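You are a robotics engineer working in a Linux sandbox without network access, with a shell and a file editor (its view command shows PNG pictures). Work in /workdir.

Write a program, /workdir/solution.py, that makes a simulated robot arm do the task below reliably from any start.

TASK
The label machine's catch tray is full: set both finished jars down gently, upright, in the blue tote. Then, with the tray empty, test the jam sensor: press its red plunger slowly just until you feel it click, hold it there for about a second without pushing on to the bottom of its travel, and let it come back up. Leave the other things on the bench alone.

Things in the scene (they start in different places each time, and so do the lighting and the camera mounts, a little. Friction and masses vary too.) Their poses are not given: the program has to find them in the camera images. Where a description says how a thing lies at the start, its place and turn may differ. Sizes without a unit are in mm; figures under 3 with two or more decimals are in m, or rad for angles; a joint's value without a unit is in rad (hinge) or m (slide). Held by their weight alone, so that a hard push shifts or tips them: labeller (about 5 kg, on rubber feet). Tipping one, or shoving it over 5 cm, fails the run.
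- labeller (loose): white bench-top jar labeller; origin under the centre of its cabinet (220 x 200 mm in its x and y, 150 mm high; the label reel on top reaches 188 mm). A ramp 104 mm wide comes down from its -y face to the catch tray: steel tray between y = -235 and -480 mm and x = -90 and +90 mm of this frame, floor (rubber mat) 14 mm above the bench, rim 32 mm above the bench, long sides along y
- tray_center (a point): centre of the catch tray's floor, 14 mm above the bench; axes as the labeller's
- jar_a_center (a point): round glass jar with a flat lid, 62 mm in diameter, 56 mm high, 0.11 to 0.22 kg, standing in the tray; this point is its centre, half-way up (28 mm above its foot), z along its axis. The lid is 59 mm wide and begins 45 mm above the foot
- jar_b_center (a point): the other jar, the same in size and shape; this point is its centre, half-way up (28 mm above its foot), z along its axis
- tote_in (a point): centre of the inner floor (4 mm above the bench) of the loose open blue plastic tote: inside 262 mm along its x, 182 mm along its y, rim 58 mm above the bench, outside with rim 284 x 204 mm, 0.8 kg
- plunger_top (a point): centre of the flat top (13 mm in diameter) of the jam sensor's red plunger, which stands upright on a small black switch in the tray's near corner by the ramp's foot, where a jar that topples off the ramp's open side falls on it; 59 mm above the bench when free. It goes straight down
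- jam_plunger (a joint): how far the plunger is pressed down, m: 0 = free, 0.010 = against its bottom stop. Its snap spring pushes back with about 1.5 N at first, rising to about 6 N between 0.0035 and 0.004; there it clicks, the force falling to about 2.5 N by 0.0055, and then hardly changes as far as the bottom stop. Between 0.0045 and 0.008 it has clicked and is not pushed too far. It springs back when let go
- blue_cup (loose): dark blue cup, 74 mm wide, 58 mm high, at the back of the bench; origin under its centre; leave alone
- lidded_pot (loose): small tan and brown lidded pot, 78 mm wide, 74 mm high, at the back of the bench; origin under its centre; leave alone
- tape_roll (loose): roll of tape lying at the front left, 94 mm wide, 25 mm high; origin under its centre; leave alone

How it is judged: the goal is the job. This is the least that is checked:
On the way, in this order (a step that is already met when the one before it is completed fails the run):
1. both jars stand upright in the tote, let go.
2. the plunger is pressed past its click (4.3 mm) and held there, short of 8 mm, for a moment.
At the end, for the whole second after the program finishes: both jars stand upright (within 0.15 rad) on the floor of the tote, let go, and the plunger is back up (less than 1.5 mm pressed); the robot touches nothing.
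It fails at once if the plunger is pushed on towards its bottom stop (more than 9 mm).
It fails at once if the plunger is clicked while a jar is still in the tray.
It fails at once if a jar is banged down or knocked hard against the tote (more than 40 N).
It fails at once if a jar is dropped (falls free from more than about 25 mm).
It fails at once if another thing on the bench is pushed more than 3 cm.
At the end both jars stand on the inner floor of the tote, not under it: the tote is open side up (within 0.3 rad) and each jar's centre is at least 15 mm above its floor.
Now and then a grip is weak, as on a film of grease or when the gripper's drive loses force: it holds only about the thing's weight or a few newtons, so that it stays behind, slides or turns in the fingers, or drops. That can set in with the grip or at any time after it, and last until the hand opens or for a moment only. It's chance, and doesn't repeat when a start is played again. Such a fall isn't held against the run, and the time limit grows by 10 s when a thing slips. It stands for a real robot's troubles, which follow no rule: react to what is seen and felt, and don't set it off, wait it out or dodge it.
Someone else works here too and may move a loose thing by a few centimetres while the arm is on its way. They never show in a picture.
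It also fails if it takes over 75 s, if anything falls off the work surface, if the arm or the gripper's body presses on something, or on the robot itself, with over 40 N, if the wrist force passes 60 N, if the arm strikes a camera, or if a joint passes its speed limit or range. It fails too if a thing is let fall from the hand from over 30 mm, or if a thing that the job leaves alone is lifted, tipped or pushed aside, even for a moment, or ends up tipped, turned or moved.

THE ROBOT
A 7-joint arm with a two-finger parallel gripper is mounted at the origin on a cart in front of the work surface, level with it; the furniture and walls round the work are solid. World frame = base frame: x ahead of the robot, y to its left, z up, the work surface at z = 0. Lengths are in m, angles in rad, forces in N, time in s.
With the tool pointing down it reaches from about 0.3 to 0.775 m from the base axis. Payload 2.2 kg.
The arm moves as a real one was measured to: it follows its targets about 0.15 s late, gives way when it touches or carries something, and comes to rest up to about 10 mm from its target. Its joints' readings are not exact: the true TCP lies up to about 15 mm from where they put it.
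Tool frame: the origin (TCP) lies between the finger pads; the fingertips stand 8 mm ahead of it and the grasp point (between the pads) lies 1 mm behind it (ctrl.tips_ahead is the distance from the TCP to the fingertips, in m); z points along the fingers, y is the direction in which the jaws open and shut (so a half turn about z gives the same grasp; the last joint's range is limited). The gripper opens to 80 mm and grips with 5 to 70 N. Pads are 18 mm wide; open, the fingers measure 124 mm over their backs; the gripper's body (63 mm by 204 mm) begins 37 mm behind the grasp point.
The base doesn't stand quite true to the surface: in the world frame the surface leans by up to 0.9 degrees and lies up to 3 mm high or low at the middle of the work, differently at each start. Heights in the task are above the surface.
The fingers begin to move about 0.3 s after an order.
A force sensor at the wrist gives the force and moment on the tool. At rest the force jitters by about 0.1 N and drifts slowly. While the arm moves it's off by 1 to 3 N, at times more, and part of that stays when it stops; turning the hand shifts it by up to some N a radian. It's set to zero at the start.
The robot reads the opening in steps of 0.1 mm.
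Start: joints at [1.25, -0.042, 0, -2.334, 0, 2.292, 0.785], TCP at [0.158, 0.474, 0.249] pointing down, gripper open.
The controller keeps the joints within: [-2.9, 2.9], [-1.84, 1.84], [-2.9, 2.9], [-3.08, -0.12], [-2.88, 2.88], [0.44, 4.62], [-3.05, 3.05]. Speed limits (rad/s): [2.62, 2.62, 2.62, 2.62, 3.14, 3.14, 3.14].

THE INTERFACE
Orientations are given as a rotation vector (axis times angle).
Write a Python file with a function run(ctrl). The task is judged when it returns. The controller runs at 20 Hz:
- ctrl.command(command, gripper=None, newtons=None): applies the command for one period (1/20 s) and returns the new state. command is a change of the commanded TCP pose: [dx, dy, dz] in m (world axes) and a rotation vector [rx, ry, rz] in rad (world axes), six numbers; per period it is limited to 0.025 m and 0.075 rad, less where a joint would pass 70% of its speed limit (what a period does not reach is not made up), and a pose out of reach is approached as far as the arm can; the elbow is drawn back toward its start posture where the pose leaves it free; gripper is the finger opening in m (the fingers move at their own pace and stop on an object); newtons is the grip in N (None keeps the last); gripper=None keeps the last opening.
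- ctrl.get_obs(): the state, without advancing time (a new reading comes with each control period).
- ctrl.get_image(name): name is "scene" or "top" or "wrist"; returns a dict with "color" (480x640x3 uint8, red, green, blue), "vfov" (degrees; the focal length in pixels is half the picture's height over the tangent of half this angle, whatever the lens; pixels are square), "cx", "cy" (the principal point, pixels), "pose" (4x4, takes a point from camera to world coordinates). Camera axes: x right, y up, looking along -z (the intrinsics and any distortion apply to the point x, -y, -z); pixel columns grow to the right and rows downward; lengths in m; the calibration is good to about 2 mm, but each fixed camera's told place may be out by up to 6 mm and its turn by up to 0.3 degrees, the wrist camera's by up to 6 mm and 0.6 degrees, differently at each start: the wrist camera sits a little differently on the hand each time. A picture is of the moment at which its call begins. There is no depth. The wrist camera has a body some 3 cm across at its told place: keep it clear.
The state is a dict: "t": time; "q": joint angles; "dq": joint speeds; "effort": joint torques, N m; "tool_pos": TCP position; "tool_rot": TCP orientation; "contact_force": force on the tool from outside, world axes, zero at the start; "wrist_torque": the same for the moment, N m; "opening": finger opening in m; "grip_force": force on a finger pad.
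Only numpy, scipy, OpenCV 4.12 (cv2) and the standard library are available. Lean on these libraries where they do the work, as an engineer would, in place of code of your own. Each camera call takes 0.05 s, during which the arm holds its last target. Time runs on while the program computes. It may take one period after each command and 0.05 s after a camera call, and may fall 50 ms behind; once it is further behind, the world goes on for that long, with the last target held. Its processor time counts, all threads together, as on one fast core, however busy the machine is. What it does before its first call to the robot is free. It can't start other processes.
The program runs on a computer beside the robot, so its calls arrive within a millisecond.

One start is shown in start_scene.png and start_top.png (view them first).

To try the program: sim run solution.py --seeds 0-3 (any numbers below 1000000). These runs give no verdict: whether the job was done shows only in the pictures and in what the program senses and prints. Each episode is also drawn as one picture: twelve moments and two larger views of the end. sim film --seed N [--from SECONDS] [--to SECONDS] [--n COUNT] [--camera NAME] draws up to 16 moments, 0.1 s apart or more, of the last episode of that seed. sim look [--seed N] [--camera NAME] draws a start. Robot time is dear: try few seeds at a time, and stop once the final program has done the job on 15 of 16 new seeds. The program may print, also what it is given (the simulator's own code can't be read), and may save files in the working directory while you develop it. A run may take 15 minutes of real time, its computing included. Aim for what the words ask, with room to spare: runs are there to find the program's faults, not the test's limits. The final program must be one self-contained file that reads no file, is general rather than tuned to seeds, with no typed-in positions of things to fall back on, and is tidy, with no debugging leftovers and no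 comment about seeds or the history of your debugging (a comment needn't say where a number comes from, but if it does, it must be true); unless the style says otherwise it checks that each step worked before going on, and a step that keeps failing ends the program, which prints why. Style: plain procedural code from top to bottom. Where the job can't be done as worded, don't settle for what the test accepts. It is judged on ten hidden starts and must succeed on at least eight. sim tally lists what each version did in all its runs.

View /workdir/start_scene.png

View /workdir/start_top.png

```bash
cd /workdir; ls -la; sim --help; nproc; python3 -c "import cv2, scipy, numpy; print(cv2.__version__, scipy.__version__, numpy.__version__)"
```

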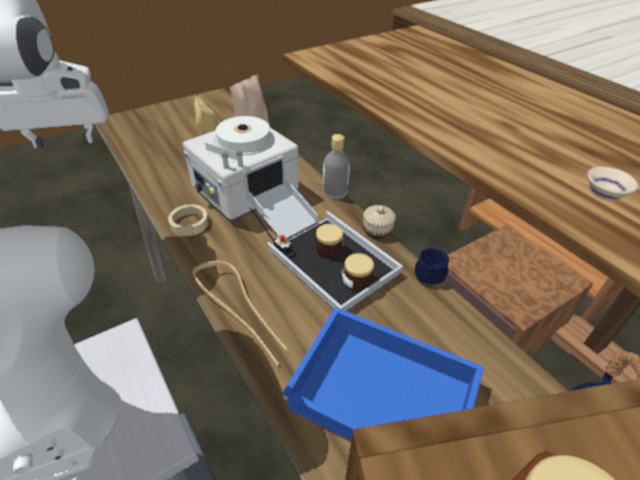

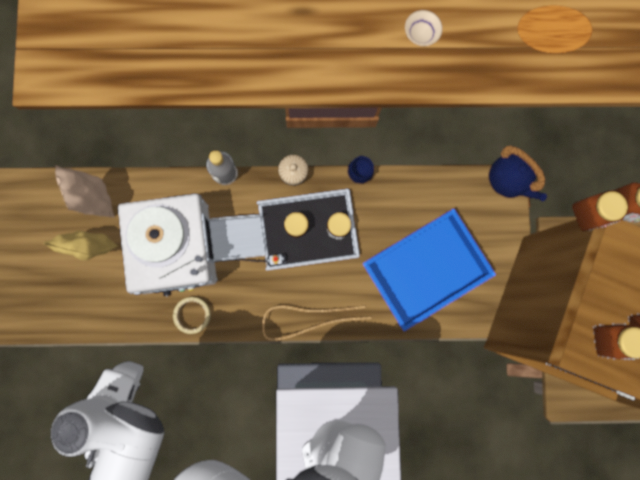

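```text
total 860
drwxr-xr-x  3 agent agent   4096 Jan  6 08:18 .
drwxr-xr-x 23 root  root    4096 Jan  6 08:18 ..
drwxr-xr-x  2 agent agent   4096 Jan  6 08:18 pics
-rw-r--r--  1 agent agent 503642 Jan  1  1970 start_scene.png
-rw-r--r--  1 agent agent 364474 Jan  1  1970 start_top.png
usage: sim [-h] {run,look,film,tally} ...

positional arguments:
  {run,look,film,tally}

options:
  -h, --help            show this help message and exit
4
4.12.0 1.16.1 2.3.5
```

```bash
cd /workdir; sim run --help; sim look --help; sim film --help; for s in 0 1 2 3 4 5; do sim look --seed $s --camera top; done; sim look --seed 0 --camera wrist; ls pics
```

```text
usage: sim run [-h] [--seeds SEEDS] [--film] program

positional arguments:
  program

options:
  -h, --help     show this help message and exit
  --seeds SEEDS
  --film
usage: sim look [-h] [--seed SEED] [--camera CAMERA]

options:
  -h, --help       show this help message and exit
  --seed SEED
  --camera CAMERA
usage: sim film [-h] [--seed SEED] [--from START] [--to STOP] [--n N]
                [--camera CAMERA]

options:
  -h, --help       show this help message and exit
  --seed SEED
  --from START
  --to STOP
  --n N
  --camera CAMERA
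picture: /workdir/pics/look_1.png
picture: /workdir/pics/look_2.png
picture: /workdir/pics/look_3.png
picture: /workdir/pics/look_4.png
picture: /workdir/pics/look_5.png
picture: /workdir/pics/look_6.png
picture: /workdir/pics/look_7.png
look_1.png
look_2.png
look_3.png
look_4.png
look_5.png
look_6.png
look_7.png
```

```bash
cd /workdir; python3 -c "
import cv2,numpy as np
im=[cv2.imread(f'pics/look_{i}.png') for i in range(1,7)]
print(im[0].shape)
cv2.imwrite('m.png',np.vstack([np.hstack(im[i:i+2]) for i in (0,2,4)]))"
```

View /workdir/m.png

View /workdir/pics/look_7.png

```text
(480, 640, 3)
```

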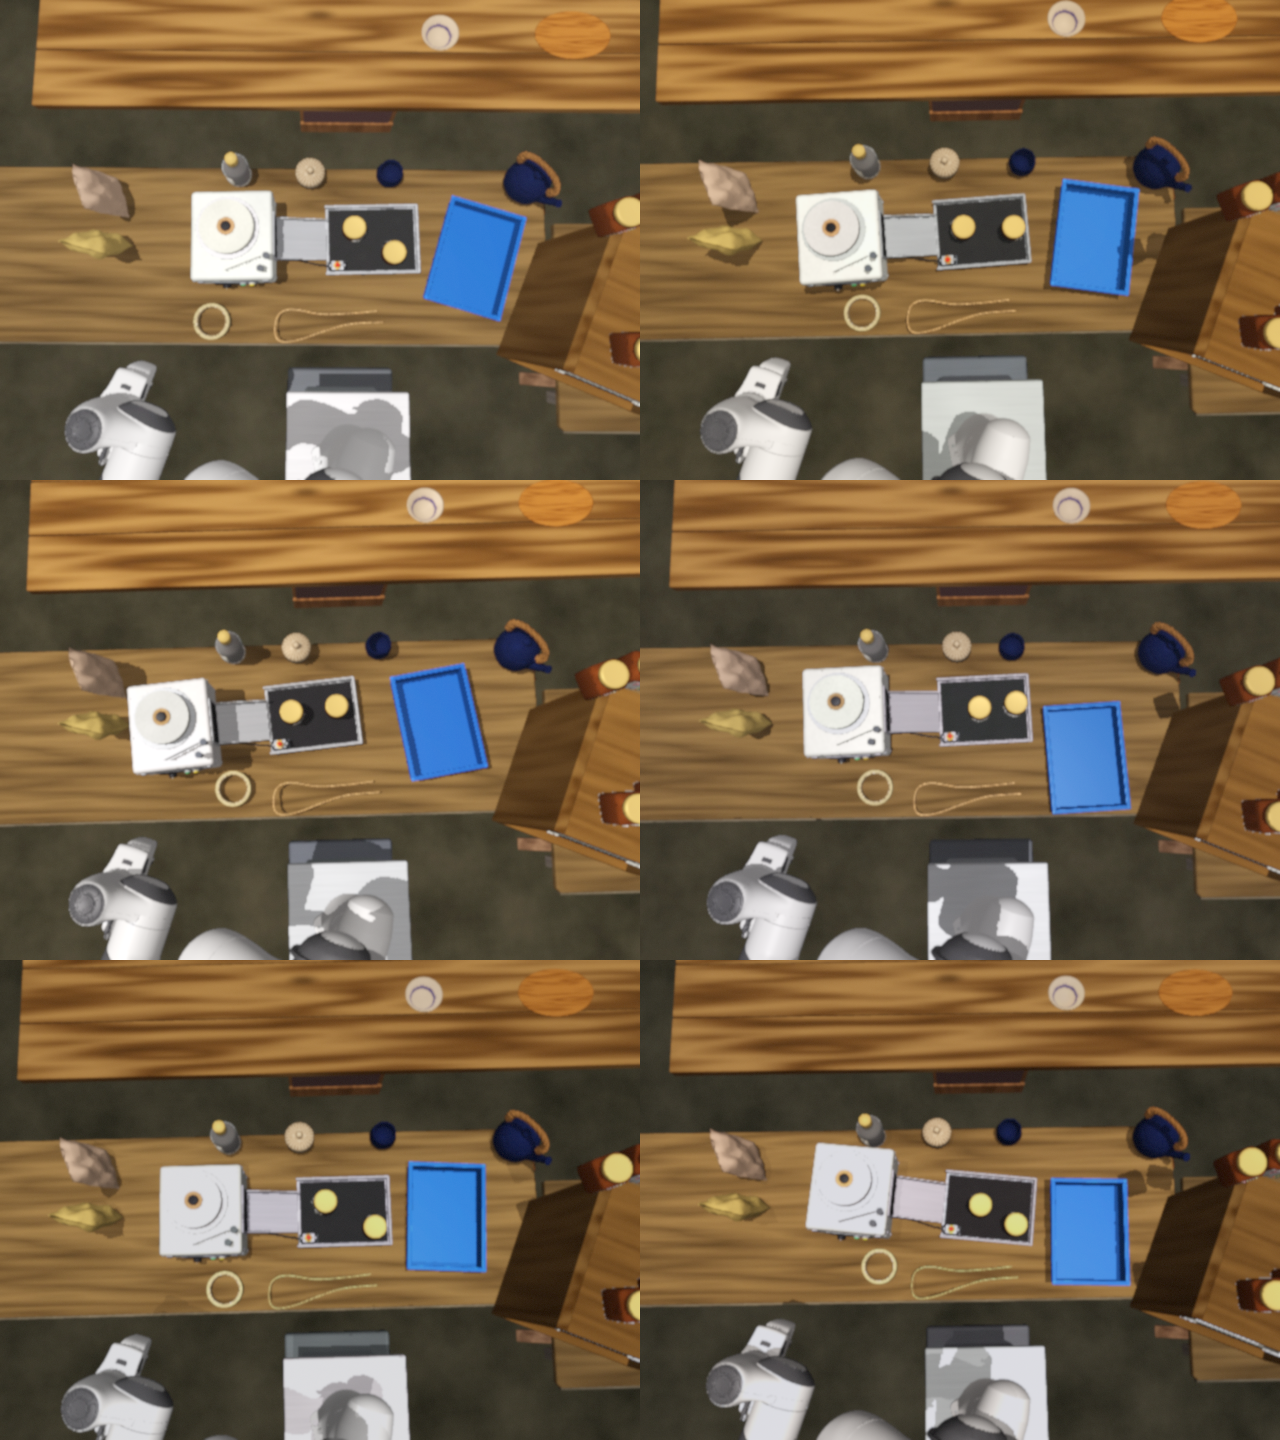

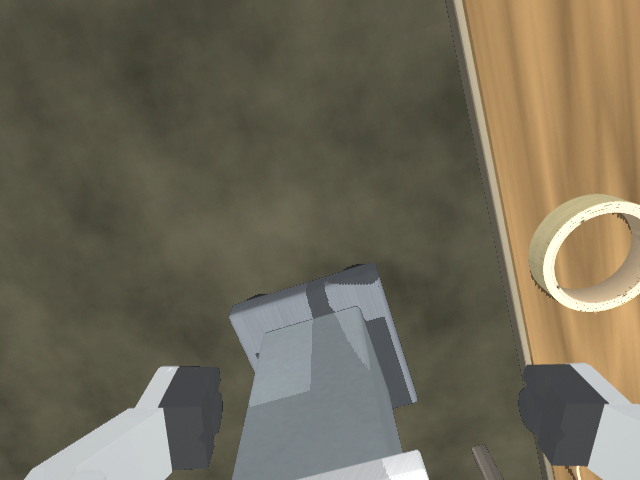

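```bash
cd /workdir; mkdir -p d; cat > p1.py <<'E'
import numpy as np, cv2, pickle, time
from scipy.spatial.transform import Rotation as R
np.set_printoptions(precision=4,suppress=True,linewidth=150)
def run(ctrl):
    rec=[]
    o=ctrl.get_obs(); print(o, ctrl.tips_ahead, [a for a in dir(ctrl) if not a.startswith('_')])
    def snap(n):
        o=ctrl.get_obs(); im=ctrl.get_image(n); rec.append((n,o,im))
        T=np.eye(4);T[:3,:3]=R.from_rotvec(o['tool_rot']).as_matrix();T[:3,3]=o['tool_pos']
        print(n,{k:v for k,v in im.items() if k!='color'})
        if n=='wrist': print(np.linalg.inv(T)@im['pose'])
    for n in ('top','scene','wrist'): snap(n)
    cp=np.array(o['tool_pos']); cr=R.from_rotvec(o['tool_rot'])
    def go(p,yaw,T,g=None):
        nonlocal cp,cr
        r=R.from_euler('z',yaw)*R.from_euler('x',np.pi)
        dp=np.array(p)-cp; dr=(r*cr.inv()).as_rotvec(); n=int(T*20); s0=0
        for i in range(1,n+1):
            u=i/n; s=u*u*(3-2*u); o=ctrl.command(np.r_[dp,dr]*(s-s0),g); s0=s
        cp=np.array(p,float);cr=r
        for i in range(20):
            o=ctrl.command(np.zeros(6))
            if i%4==3: print(round(o['t'],2),o['tool_pos']-cp,(R.from_rotvec(o['tool_rot'])*r.inv()).as_rotvec(),o['contact_force'],o['opening'])
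        print(o['q'])
    go([.45,.25,.30],0.5,2)
    go([.5,.05,.25],0,2); snap('wrist');snap('top')
    go([.5,.05,.15],0,1); snap('wrist')
    go([.45,.15,.15],0,1,0.0); snap('wrist');snap('top');snap('scene')
    go([.45,-.25,.22],0,2,.08); snap('wrist');snap('top')
    pickle.dump(rec,open('d/p1.pkl','wb'))
E
sim run p1.py --seeds 0
```

```text
seed 0: ran (14.85 s)
  peaks (forces smoothed over 0.04 s; joint_speed as a share of its limit): {'wrist_N': 30.41, 'joint_speed': 0.25}
  printed:
    {'t': 0.0, 'q': array([ 1.2499, -0.0424,  0.0001, -2.3364, -0.    ,  2.2924,  0.7854]), 'dq': array([-0.0013, -0.0002, -0.0015, -0.0005,  0.0004,  0.0018,  0.0001]), 'effort': array([ -0.0863, -27.2034,  -0.1115,  20.9953,   0.4625,   2.3667,   0.0491]), 'tool_pos': array([0.1574, 0.4737, 0.2486]), 'tool_rot': array([ 2.5469,  1.8376, -0.0021]), 'contact_force': array([0., 0., 0.]), 'wrist_torque': array([-0.0027, -0.0017, -0.004 ]), 'grip_force': 0.0, 'opening': 0.08054599999999999} 0.008 ['MotionError', 'command', 'get_image', 'get_obs', 'tips_ahead']
    top {'vfov': 46.985794967595844, 'cx': 314.62908483025956, 'cy': 238.97043782632286, 'pose': array([[ 0.0026,  0.9909, -0.1343,  0.358 ],
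           [-1.    ,  0.0018, -0.0067,  0.079 ],
           [-0.0064,  0.1343,  0.9909,  1.4961],
           [ 0.    ,  0.    ,  0.    ,  1.    ]])}
    scene {'vfov': 56.78347271199963, 'cx': 316.88634515649136, 'cy': 246.06084421310376, 'pose': array([[ 0.8192,  0.4107, -0.4002,  0.1446],
           [-0.5727,  0.5496, -0.6083, -0.5178],
           [-0.0299,  0.7275,  0.6855,  0.7184],
           [ 0.    ,  0.    ,  0.    ,  1.    ]])}
    wrist {'vfov': 61.12513326431223, 'cx': 315.5014554547396, 'cy': 239.36149742321686, 'pose': array([[ 0.949 ,  0.299 ,  0.1002,  0.1677],
           [-0.3153,  0.8988,  0.3045,  0.5439],
           [ 0.001 , -0.3206,  0.9472,  0.3334],
           [ 0.    ,  0.    ,  0.    ,  1.    ]])}
    [[-0.      0.9477  0.319   0.0698]
     [ 1.      0.0003 -0.0009 -0.0123]
     [-0.0009  0.319  -0.9477 -0.0849]
     [ 0.      0.      0.      1.    ]]
    2.35 [-0.     -0.0012 -0.0013] [ 0.011  -0.0199  0.0173] [ 0.6699 -0.4212 -0.093 ] 0.08054599999999999
    2.55 [-0.0009  0.0003 -0.0013] [ 0.0092 -0.0195  0.0163] [ 0.3375 -0.178  -0.2819] 0.08054599999999999
    2.75 [-0.0007 -0.0003 -0.0011] [ 0.008  -0.02    0.0151] [ 0.4716 -0.1125 -0.3331] 0.08054599999999999
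    2.95 [-0.0006 -0.0004 -0.001 ] [ 0.0069 -0.0207  0.0149] [ 0.5301 -0.2108 -0.1378] 0.08054599999999999
    3.15 [-0.0007 -0.0005 -0.0009] [ 0.0059 -0.0214  0.0149] [ 0.6732 -0.2636 -0.4459] 0.08054599999999999
    [ 0.7231 -0.0821 -0.2115 -2.244  -0.0274  2.1852  0.7982]
    5.35 [-0.0041 -0.0018  0.0011] [-0.0119  0.0151  0.0194] [ 0.8507 -0.5804  0.3187] 0.08054599999999999
    5.55 [-0.0042 -0.0004  0.0011] [-0.0125  0.0147  0.0186] [ 0.7534 -0.5665  0.237 ] 0.08054599999999999
    5.75 [-0.0041 -0.0009  0.0012] [-0.0131  0.0145  0.0178] [ 0.8226 -0.8116 -0.0567] 0.08054599999999999
    5.95 [-0.0041 -0.0009  0.0013] [-0.0137  0.0143  0.0177] [ 0.8859 -0.6592 -0.068 ] 0.08054599999999999
    6.15 [-0.0041 -0.0009  0.0013] [-0.0142  0.0142  0.0178] [ 0.791  -0.6577 -0.1401] 0.08054599999999999
    [ 0.2921 -0.0435 -0.1892 -2.3253 -0.0273  2.267   0.8884]
    wrist {'vfov': 61.12513326431223, 'cx': 315.5014554547396, 'cy': 239.36149742321686, 'pose': array([[ 0.0179,  0.943 ,  0.3322,  0.5666],
           [-0.9997,  0.0119,  0.0201,  0.0638],
           [ 0.015 , -0.3325,  0.943 ,  0.3351],
           [ 0.    ,  0.    ,  0.    ,  1.    ]])}
    [[-0.      0.9477  0.3191  0.0698]
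     [ 1.      0.0003 -0.0009 -0.0123]
     [-0.001   0.3191 -0.9477 -0.0849]
     [ 0.      0.      0.      1.    ]]
    top {'vfov': 46.985794967595844, 'cx': 314.62908483025956, 'cy': 238.97043782632286, 'pose': array([[ 0.0026,  0.9909, -0.1343,  0.358 ],
           [-1.    ,  0.0018, -0.0067,  0.079 ],
           [-0.0064,  0.1343,  0.9909,  1.4961],
           [ 0.    ,  0.    ,  0.    ,  1.    ]])}
    7.45 [-0.0033 -0.0004 -0.0009] [-0.0187  0.0184 -0.0009] [ 0.4748 -0.4608  0.0378] 0.08054599999999999
    7.65 [-0.0029 -0.0004 -0.0008] [-0.0174  0.0166 -0.0013] [ 0.7453 -0.7453  0.075 ] 0.08054599999999999
    7.85 [-0.0029 -0.0003 -0.0008] [-0.0163  0.0166 -0.0014] [ 0.8542 -0.6217  0.0258] 0.08054599999999999
    8.05 [-0.0029 -0.0002 -0.0009] [-0.0153  0.0167 -0.0016] [ 0.8784 -0.4143 -0.1508] 0.08054599999999999
    8.25 [-0.0029 -0.0001 -0.0009] [-0.0143  0.0168 -0.0017] [ 0.9141 -0.7272  0.1444] 0.08054599999999999
    [ 0.2009  0.1569 -0.0968 -2.3859  0.0045  2.5239  0.8884]
    wrist {'vfov': 61.12513326431223, 'cx': 315.5014554547396, 'cy': 239.36149742321686, 'pose': array([[-0.0016,  0.9423,  0.3349,  0.5683],
           [-0.9999, -0.0066,  0.0139,  0.0634],
           [ 0.0153, -0.3348,  0.9422,  0.2327],
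           [ 0.    ,  0.    ,  0.    ,  1.    ]])}
    [[-0.      0.9477  0.319   0.0698]
     [ 1.      0.0003 -0.0009 -0.0123]
     [-0.001   0.319  -0.9477 -0.0849]
     [ 0.      0.      0.      1.    ]]
    9.5 [ 0.0116 -0.0349 -0.0045] [-0.0106  0.0233 -0.0435] [  7.3198 -28.9132  -0.0452] 0.000618
    9.7 [ 0.0112 -0.0336 -0.0044] [-0.0106  0.0232 -0.0445] [  7.4455 -28.754    0.115 ] 0.000412
    9.9 [ 0.0112 -0.0336 -0.0045] [-0.0106  0.0232 -0.0445] [  7.3923 -28.6411  -0.0046] 0.000412
    10.1 [ 0.0112 -0.0335 -0.0044] [-0.0106  0.0231 -0.0445] [  7.4005 -28.9277   0.1214] 0.000412
    10.3 [ 0.0112 -0.0335 -0.0044] [-0.0106  0.0231 -0.0445] [  7.4956 -29.0284   0.1461] 0.000412
    [ 0.2552  0.1101 -0.0071 -2.4628 -0.0058  2.5477  1.0829]
    wrist {'vfov': 61.12513326431223, 'cx': 315.5014554547396, 'cy': 239.36149742321686, 'pose': array([[-0.0443,  0.9391,  0.3408,  0.5334],
           [-0.9989, -0.0458, -0.0038,  0.1265],
           [ 0.0121, -0.3406,  0.9401,  0.2287],
           [ 0.    ,  0.    ,  0.    ,  1.    ]])}
    [[ 0.      0.9477  0.3191  0.0698]
     [ 1.      0.0003 -0.0009 -0.0123]
     [-0.001   0.3191 -0.9477 -0.0849]
     [ 0.      0.      0.      1.    ]]
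    top {'vfov': 46.985794967595844, 'cx': 314.62908483025956, 'cy': 238.97043782632286, 'pose': array([[ 0.0026,  0.9909, -0.1343,  0.358 ],
           [-1.    ,  0.0018, -0.0067,  0.079 ],
           [-0.0064,  0.1343,  0.9909,  1.4961],
           [ 0.    ,  0.    ,  0.    ,  1.    ]])}
    scene {'vfov': 56.78347271199963, 'cx': 316.88634515649136, 'cy': 246.06084421310376, 'pose': array([[ 0.8192,  0.4107, -0.4002,  0.1446],
           [-0.5727,  0.5496, -0.6083, -0.5178],
           [-0.0299,  0.7275,  0.6855,  0.7184],
           [ 0.    ,  0.    ,  0.    ,  1.    ]])}
    12.65 [-0.0018 -0.0001 -0.0002] [-0.0236 -0.0136 -0.0102] [ 0.7726 -0.7774  0.2149] 0.08003099999999999
    12.85 [-0.0007  0.0019 -0.0005] [-0.0224 -0.0125 -0.0057] [ 0.7442 -0.421   0.1007] 0.08003099999999999
    13.05 [-0.001   0.0014 -0.0005] [-0.0218 -0.0126 -0.0069] [ 0.8208 -0.7935  0.1247] 0.08003099999999999
    13.25 [-0.0009  0.0015 -0.0006] [-0.0213 -0.0129 -0.0069] [ 0.8383 -0.6063  0.1702] 0.08003099999999999
    13.45 [-0.0008  0.0016 -0.0006] [-0.0208 -0.0131 -0.0068] [ 0.615  -0.555   0.2354] 0.08003099999999999
    [-0.2722  0.0361 -0.2304 -2.3334 -0.0054  2.39    0.2937]
    wrist {'vfov': 61.12513326431223, 'cx': 315.5014554547396, 'cy': 239.36149742321686, 'pose': array([[-0.0069,  0.9518,  0.3066,  0.5179],
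           [-0.9997, -0.0132,  0.0185, -0.2348],
           [ 0.0217, -0.3064,  0.9516,  0.305 ],
           [ 0.    ,  0.    ,  0.    ,  1.    ]])}
    [[-0.      0.9477  0.319   0.0698]
     [ 1.      0.0003 -0.0009 -0.0123]
     [-0.001   0.319  -0.9477 -0.0849]
     [ 0.      0.      0.      1.    ]]
    top {'vfov': 46.985794967595844, 'cx': 314.62908483025956, 'cy': 238.97043782632286, 'pose': array([[ 0.0026,  0.9909, -0.1343,  0.358 ],
           [-1.    ,  0.0018, -0.0067,  0.079 ],
           [-0.0064,  0.1343,  0.9909,  1.4961],
           [ 0.    ,  0.    ,  0.    ,  1.    ]])}
seed 0 drawn, picture: /workdir/pics/film_1_0.png
1 run
```

```bash
cd /workdir; python3 -c "
import cv2,numpy as np,pickle
r=pickle.load(open('d/p1.pkl','rb'))
im=[x[2]['color'][:,:,::-1] for x in r]
print([x[0] for x in r])
im=[im[i] for i in (3,4,5,6,8,9,10,1)]
cv2.imwrite('m.png',np.vstack([np.hstack(im[i:i+2]) for i in (0,2,4,6)]))"
```

View /workdir/m.png

View /workdir/pics/film_1_0.png

```text
['top', 'scene', 'wrist', 'wrist', 'top', 'wrist', 'wrist', 'top', 'scene', 'wrist', 'top']
```

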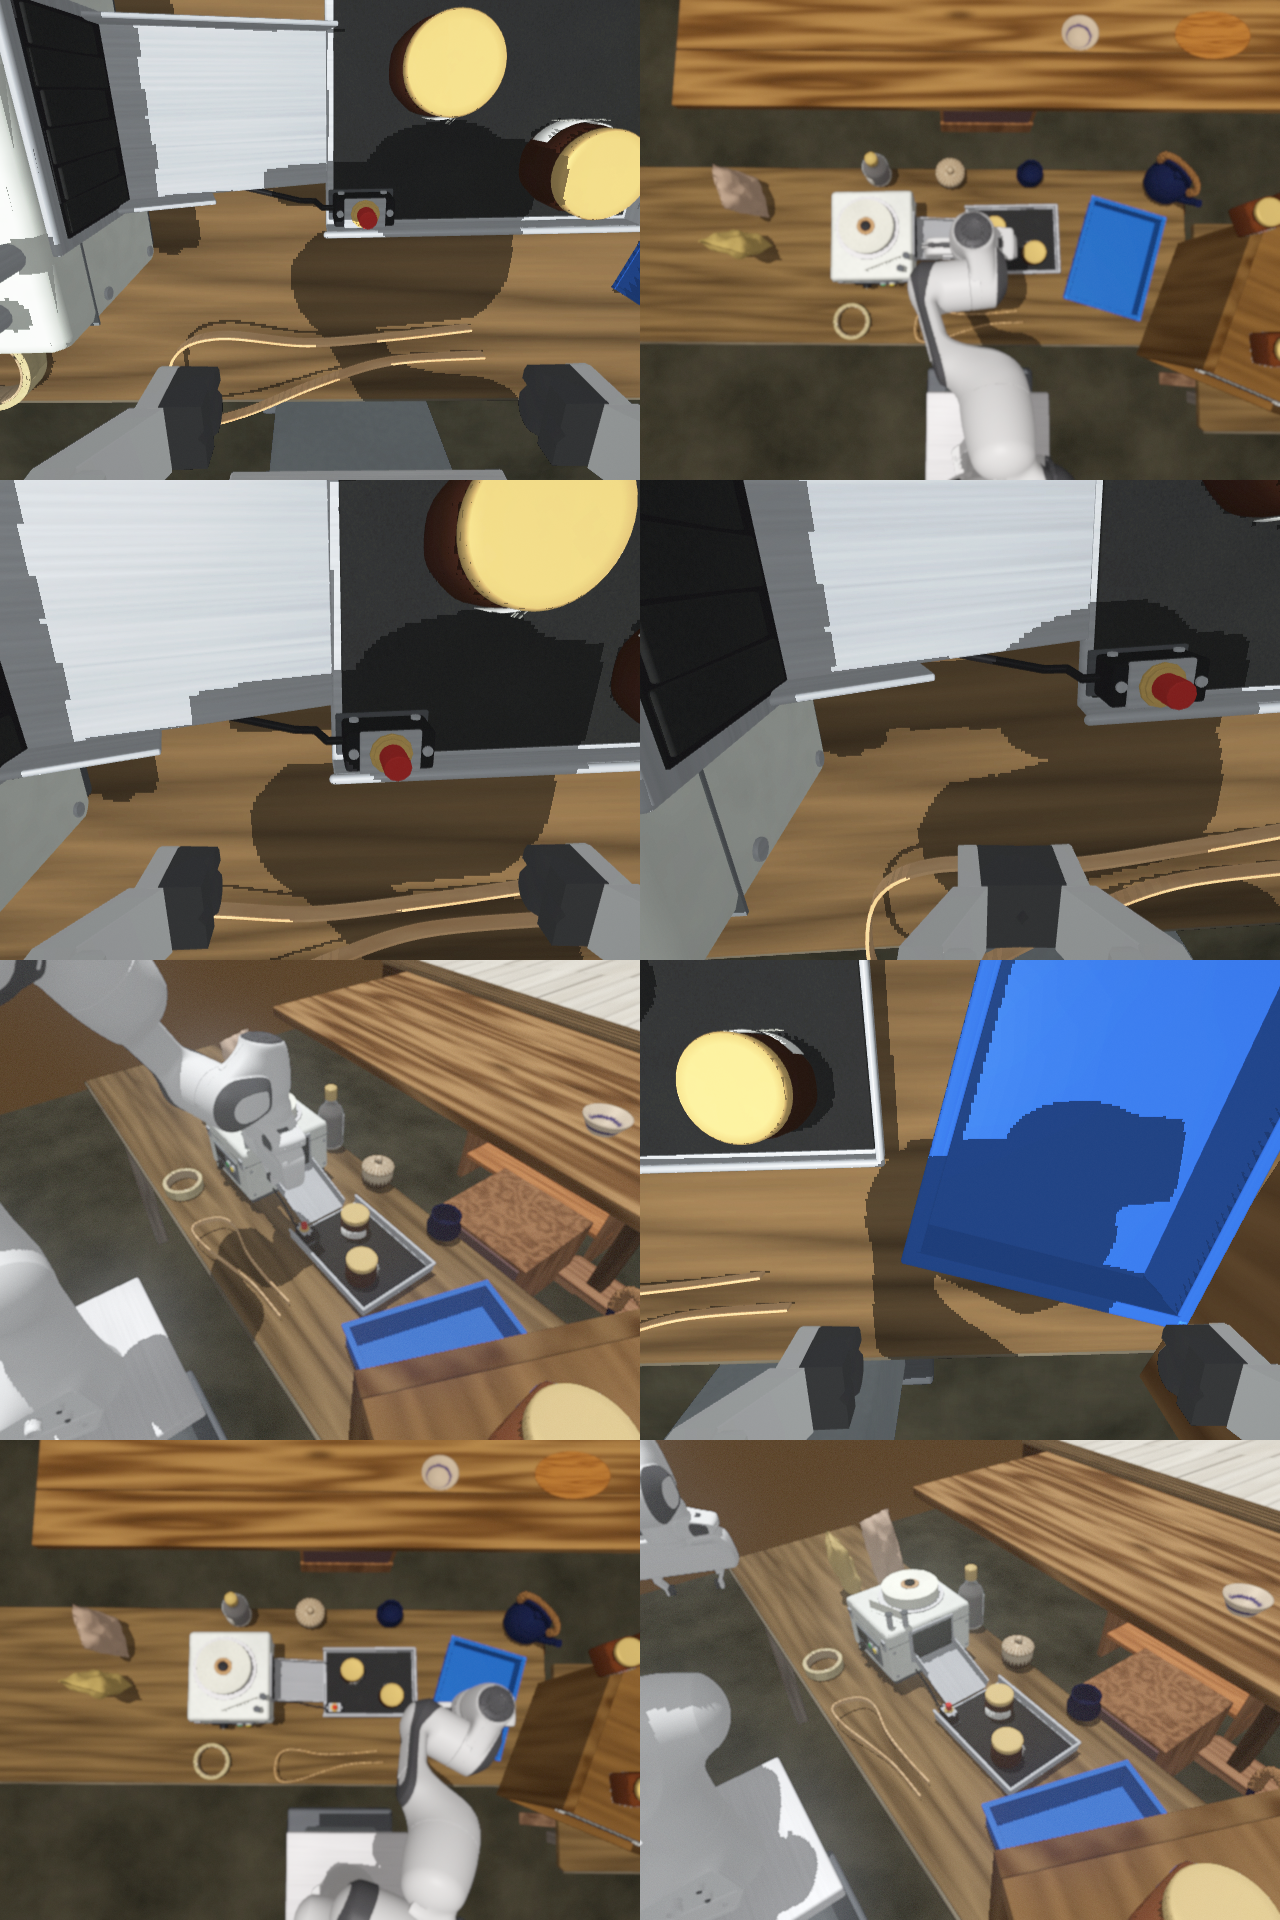

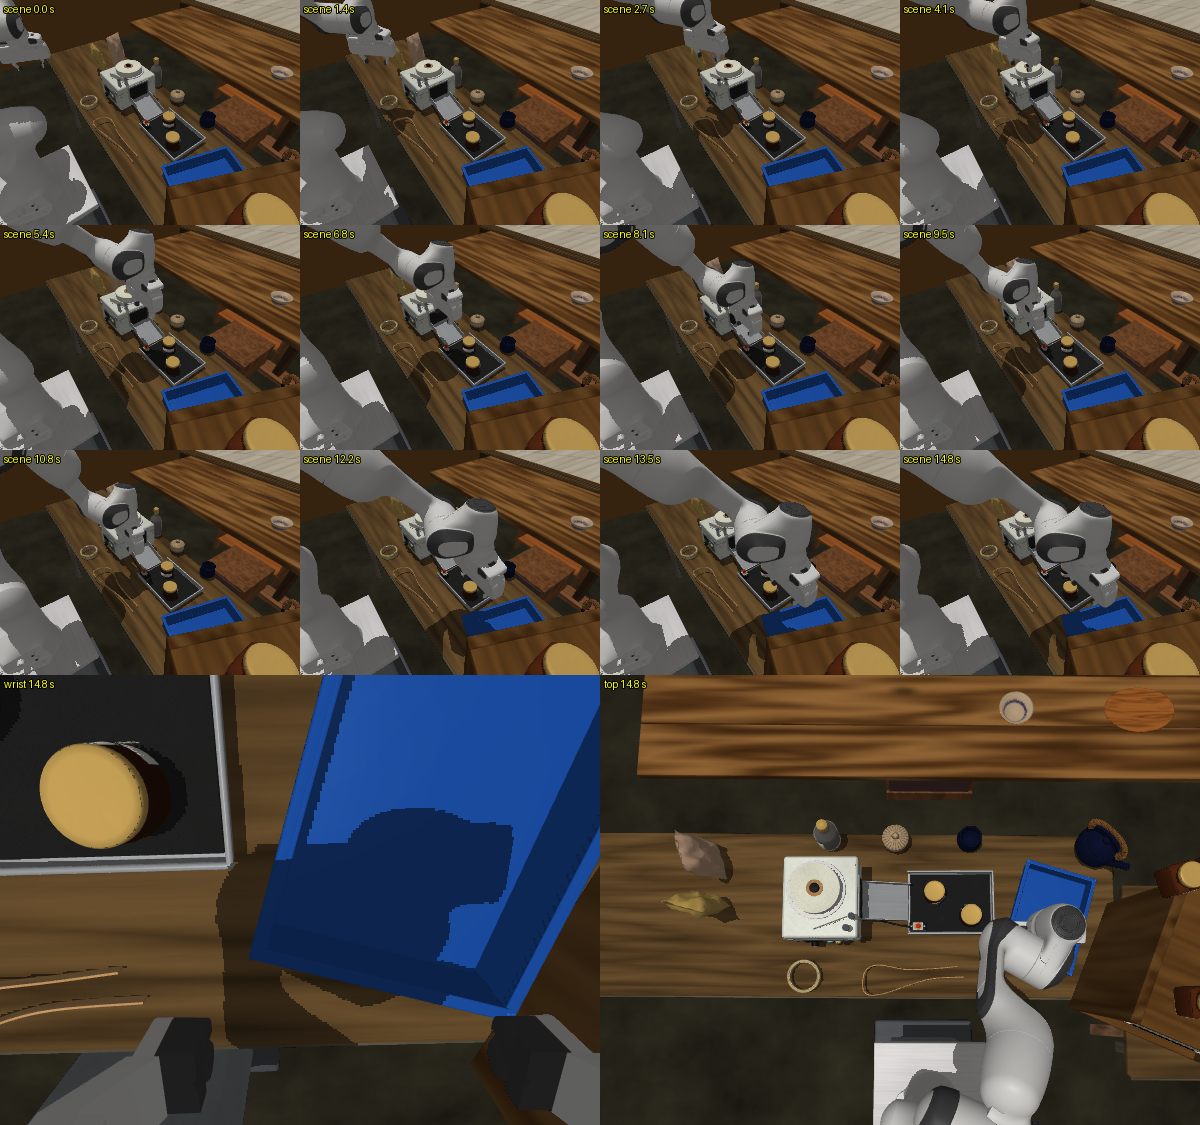

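```bash
cd /workdir; python3 -c "
import cv2,numpy as np,pickle
r=pickle.load(open('d/p1.pkl','rb'))
im=[x[2]['color'][:,:,::-1] for x in r]
def c(i,x,y,w=160,s=4): return cv2.resize(im[i][y:y+w,x:x+w],None,fx=s,fy=s,interpolation=cv2.INTER_NEAREST)
cv2.imwrite('m.png',np.vstack([np.hstack([c(5,110,320),c(5,480,320),c(6,300,320)]),np.hstack([c(6,450,130),c(9,25,50),c(0,310,180)])]))
for i,x,y in [(5,190,400),(5,150,400),(5,560,400),(5,397,287),(5,385,250),(3,450,60),(3,555,175),(3,410,90),(3,400,300),(3,400,260),(0,354,227),(0,338,265),(0,310,172),(0,232,160),(0,470,250),(0,390,174),(9,400,200),(9,400,80)]:
  p=r[i][2]['color'][y,x]; print(i,x,y,p,cv2.cvtColor(p[None,None],cv2.COLOR_RGB2HSV)[0,0])
for i in range(1,7):
  a=cv2.imread(f'pics/look_{i}.png'); h=cv2.cvtColor(a,cv2.COLOR_BGR2HSV)
  x,y=[(354,227),(323,227),(290,231),(339,227),(325,240),(340,244)][i-1]; print(h[y,x],h[300,400],h[240,470])
im=r[0][2]
f=240/np.tan(np.radians(im['vfov']/2))
for u,v in [(497,352),(540,243),(530,185),(236,172),(310,172),(390,174),(475,258),(338,265),(300,345),(300,168)]:
  d=im['pose'][:3,:3]@[(u-im['cx'])/f,-(v-im['cy'])/f,-1]; o=im['pose'][:3,3]; print(u,v,(o-d*o[2]/d[2]).round(3))
"
```

View /workdir/m.png

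```text
5 190 400 [47 48 51] [113  20  51]
5 150 400 [142 144 146] [105   7 146]
5 560 400 [45 46 47] [105  11  47]
5 397 287 [130  30  29] [  0 198 130]
5 385 250 [45 47 49] [105  21  49]
3 450 60 [245 226 143] [ 24 106 245]
3 555 175 [121 103  65] [ 20 118 121]
3 410 90 [204 175 109] [ 21 119 204]
3 400 300 [77 62 43] [ 17 113  77]
3 400 260 [80 66 45] [ 18 112  80]
0 354 227 [243 214 135] [ 22 113 243]
0 338 265 [225  89  61] [  5 186 225]
0 310 172 [181 160 130] [ 18  72 181]
0 232 160 [226 197 120] [ 22 120 226]
0 470 250 [ 48 127 217] [106 199 217]
0 390 174 [32 41 81] [115 154  81]
9 400 200 [ 34  69 134] [110 190 134]
9 400 80 [ 66 134 243] [108 186 243]
[ 22 113 243] [ 17 137 132] [106 198 216]
[ 22 123 237] [ 18 143 152] [106 181 220]
[ 22 116 243] [ 18 135 164] [109 204 141]
[ 22 110 250] [ 18 135 151] [107 173 208]
[ 30  95 219] [ 18 140 149] [105 192 222]
[ 30  93 220] [ 17 147 146] [106 181 225]
497 352 [ 0.259 -0.396  0.   ]
540 243 [ 0.551 -0.525  0.   ]
530 185 [ 0.712 -0.506  0.   ]
236 172 [0.748 0.308 0.   ]
310 172 [0.749 0.103 0.   ]
390 174 [ 0.743 -0.12   0.   ]
475 258 [ 0.509 -0.347  0.   ]
338 265 [0.49  0.025 0.   ]
300 345 [0.275 0.127 0.   ]
300 168 [0.76 0.13 0.  ]
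```

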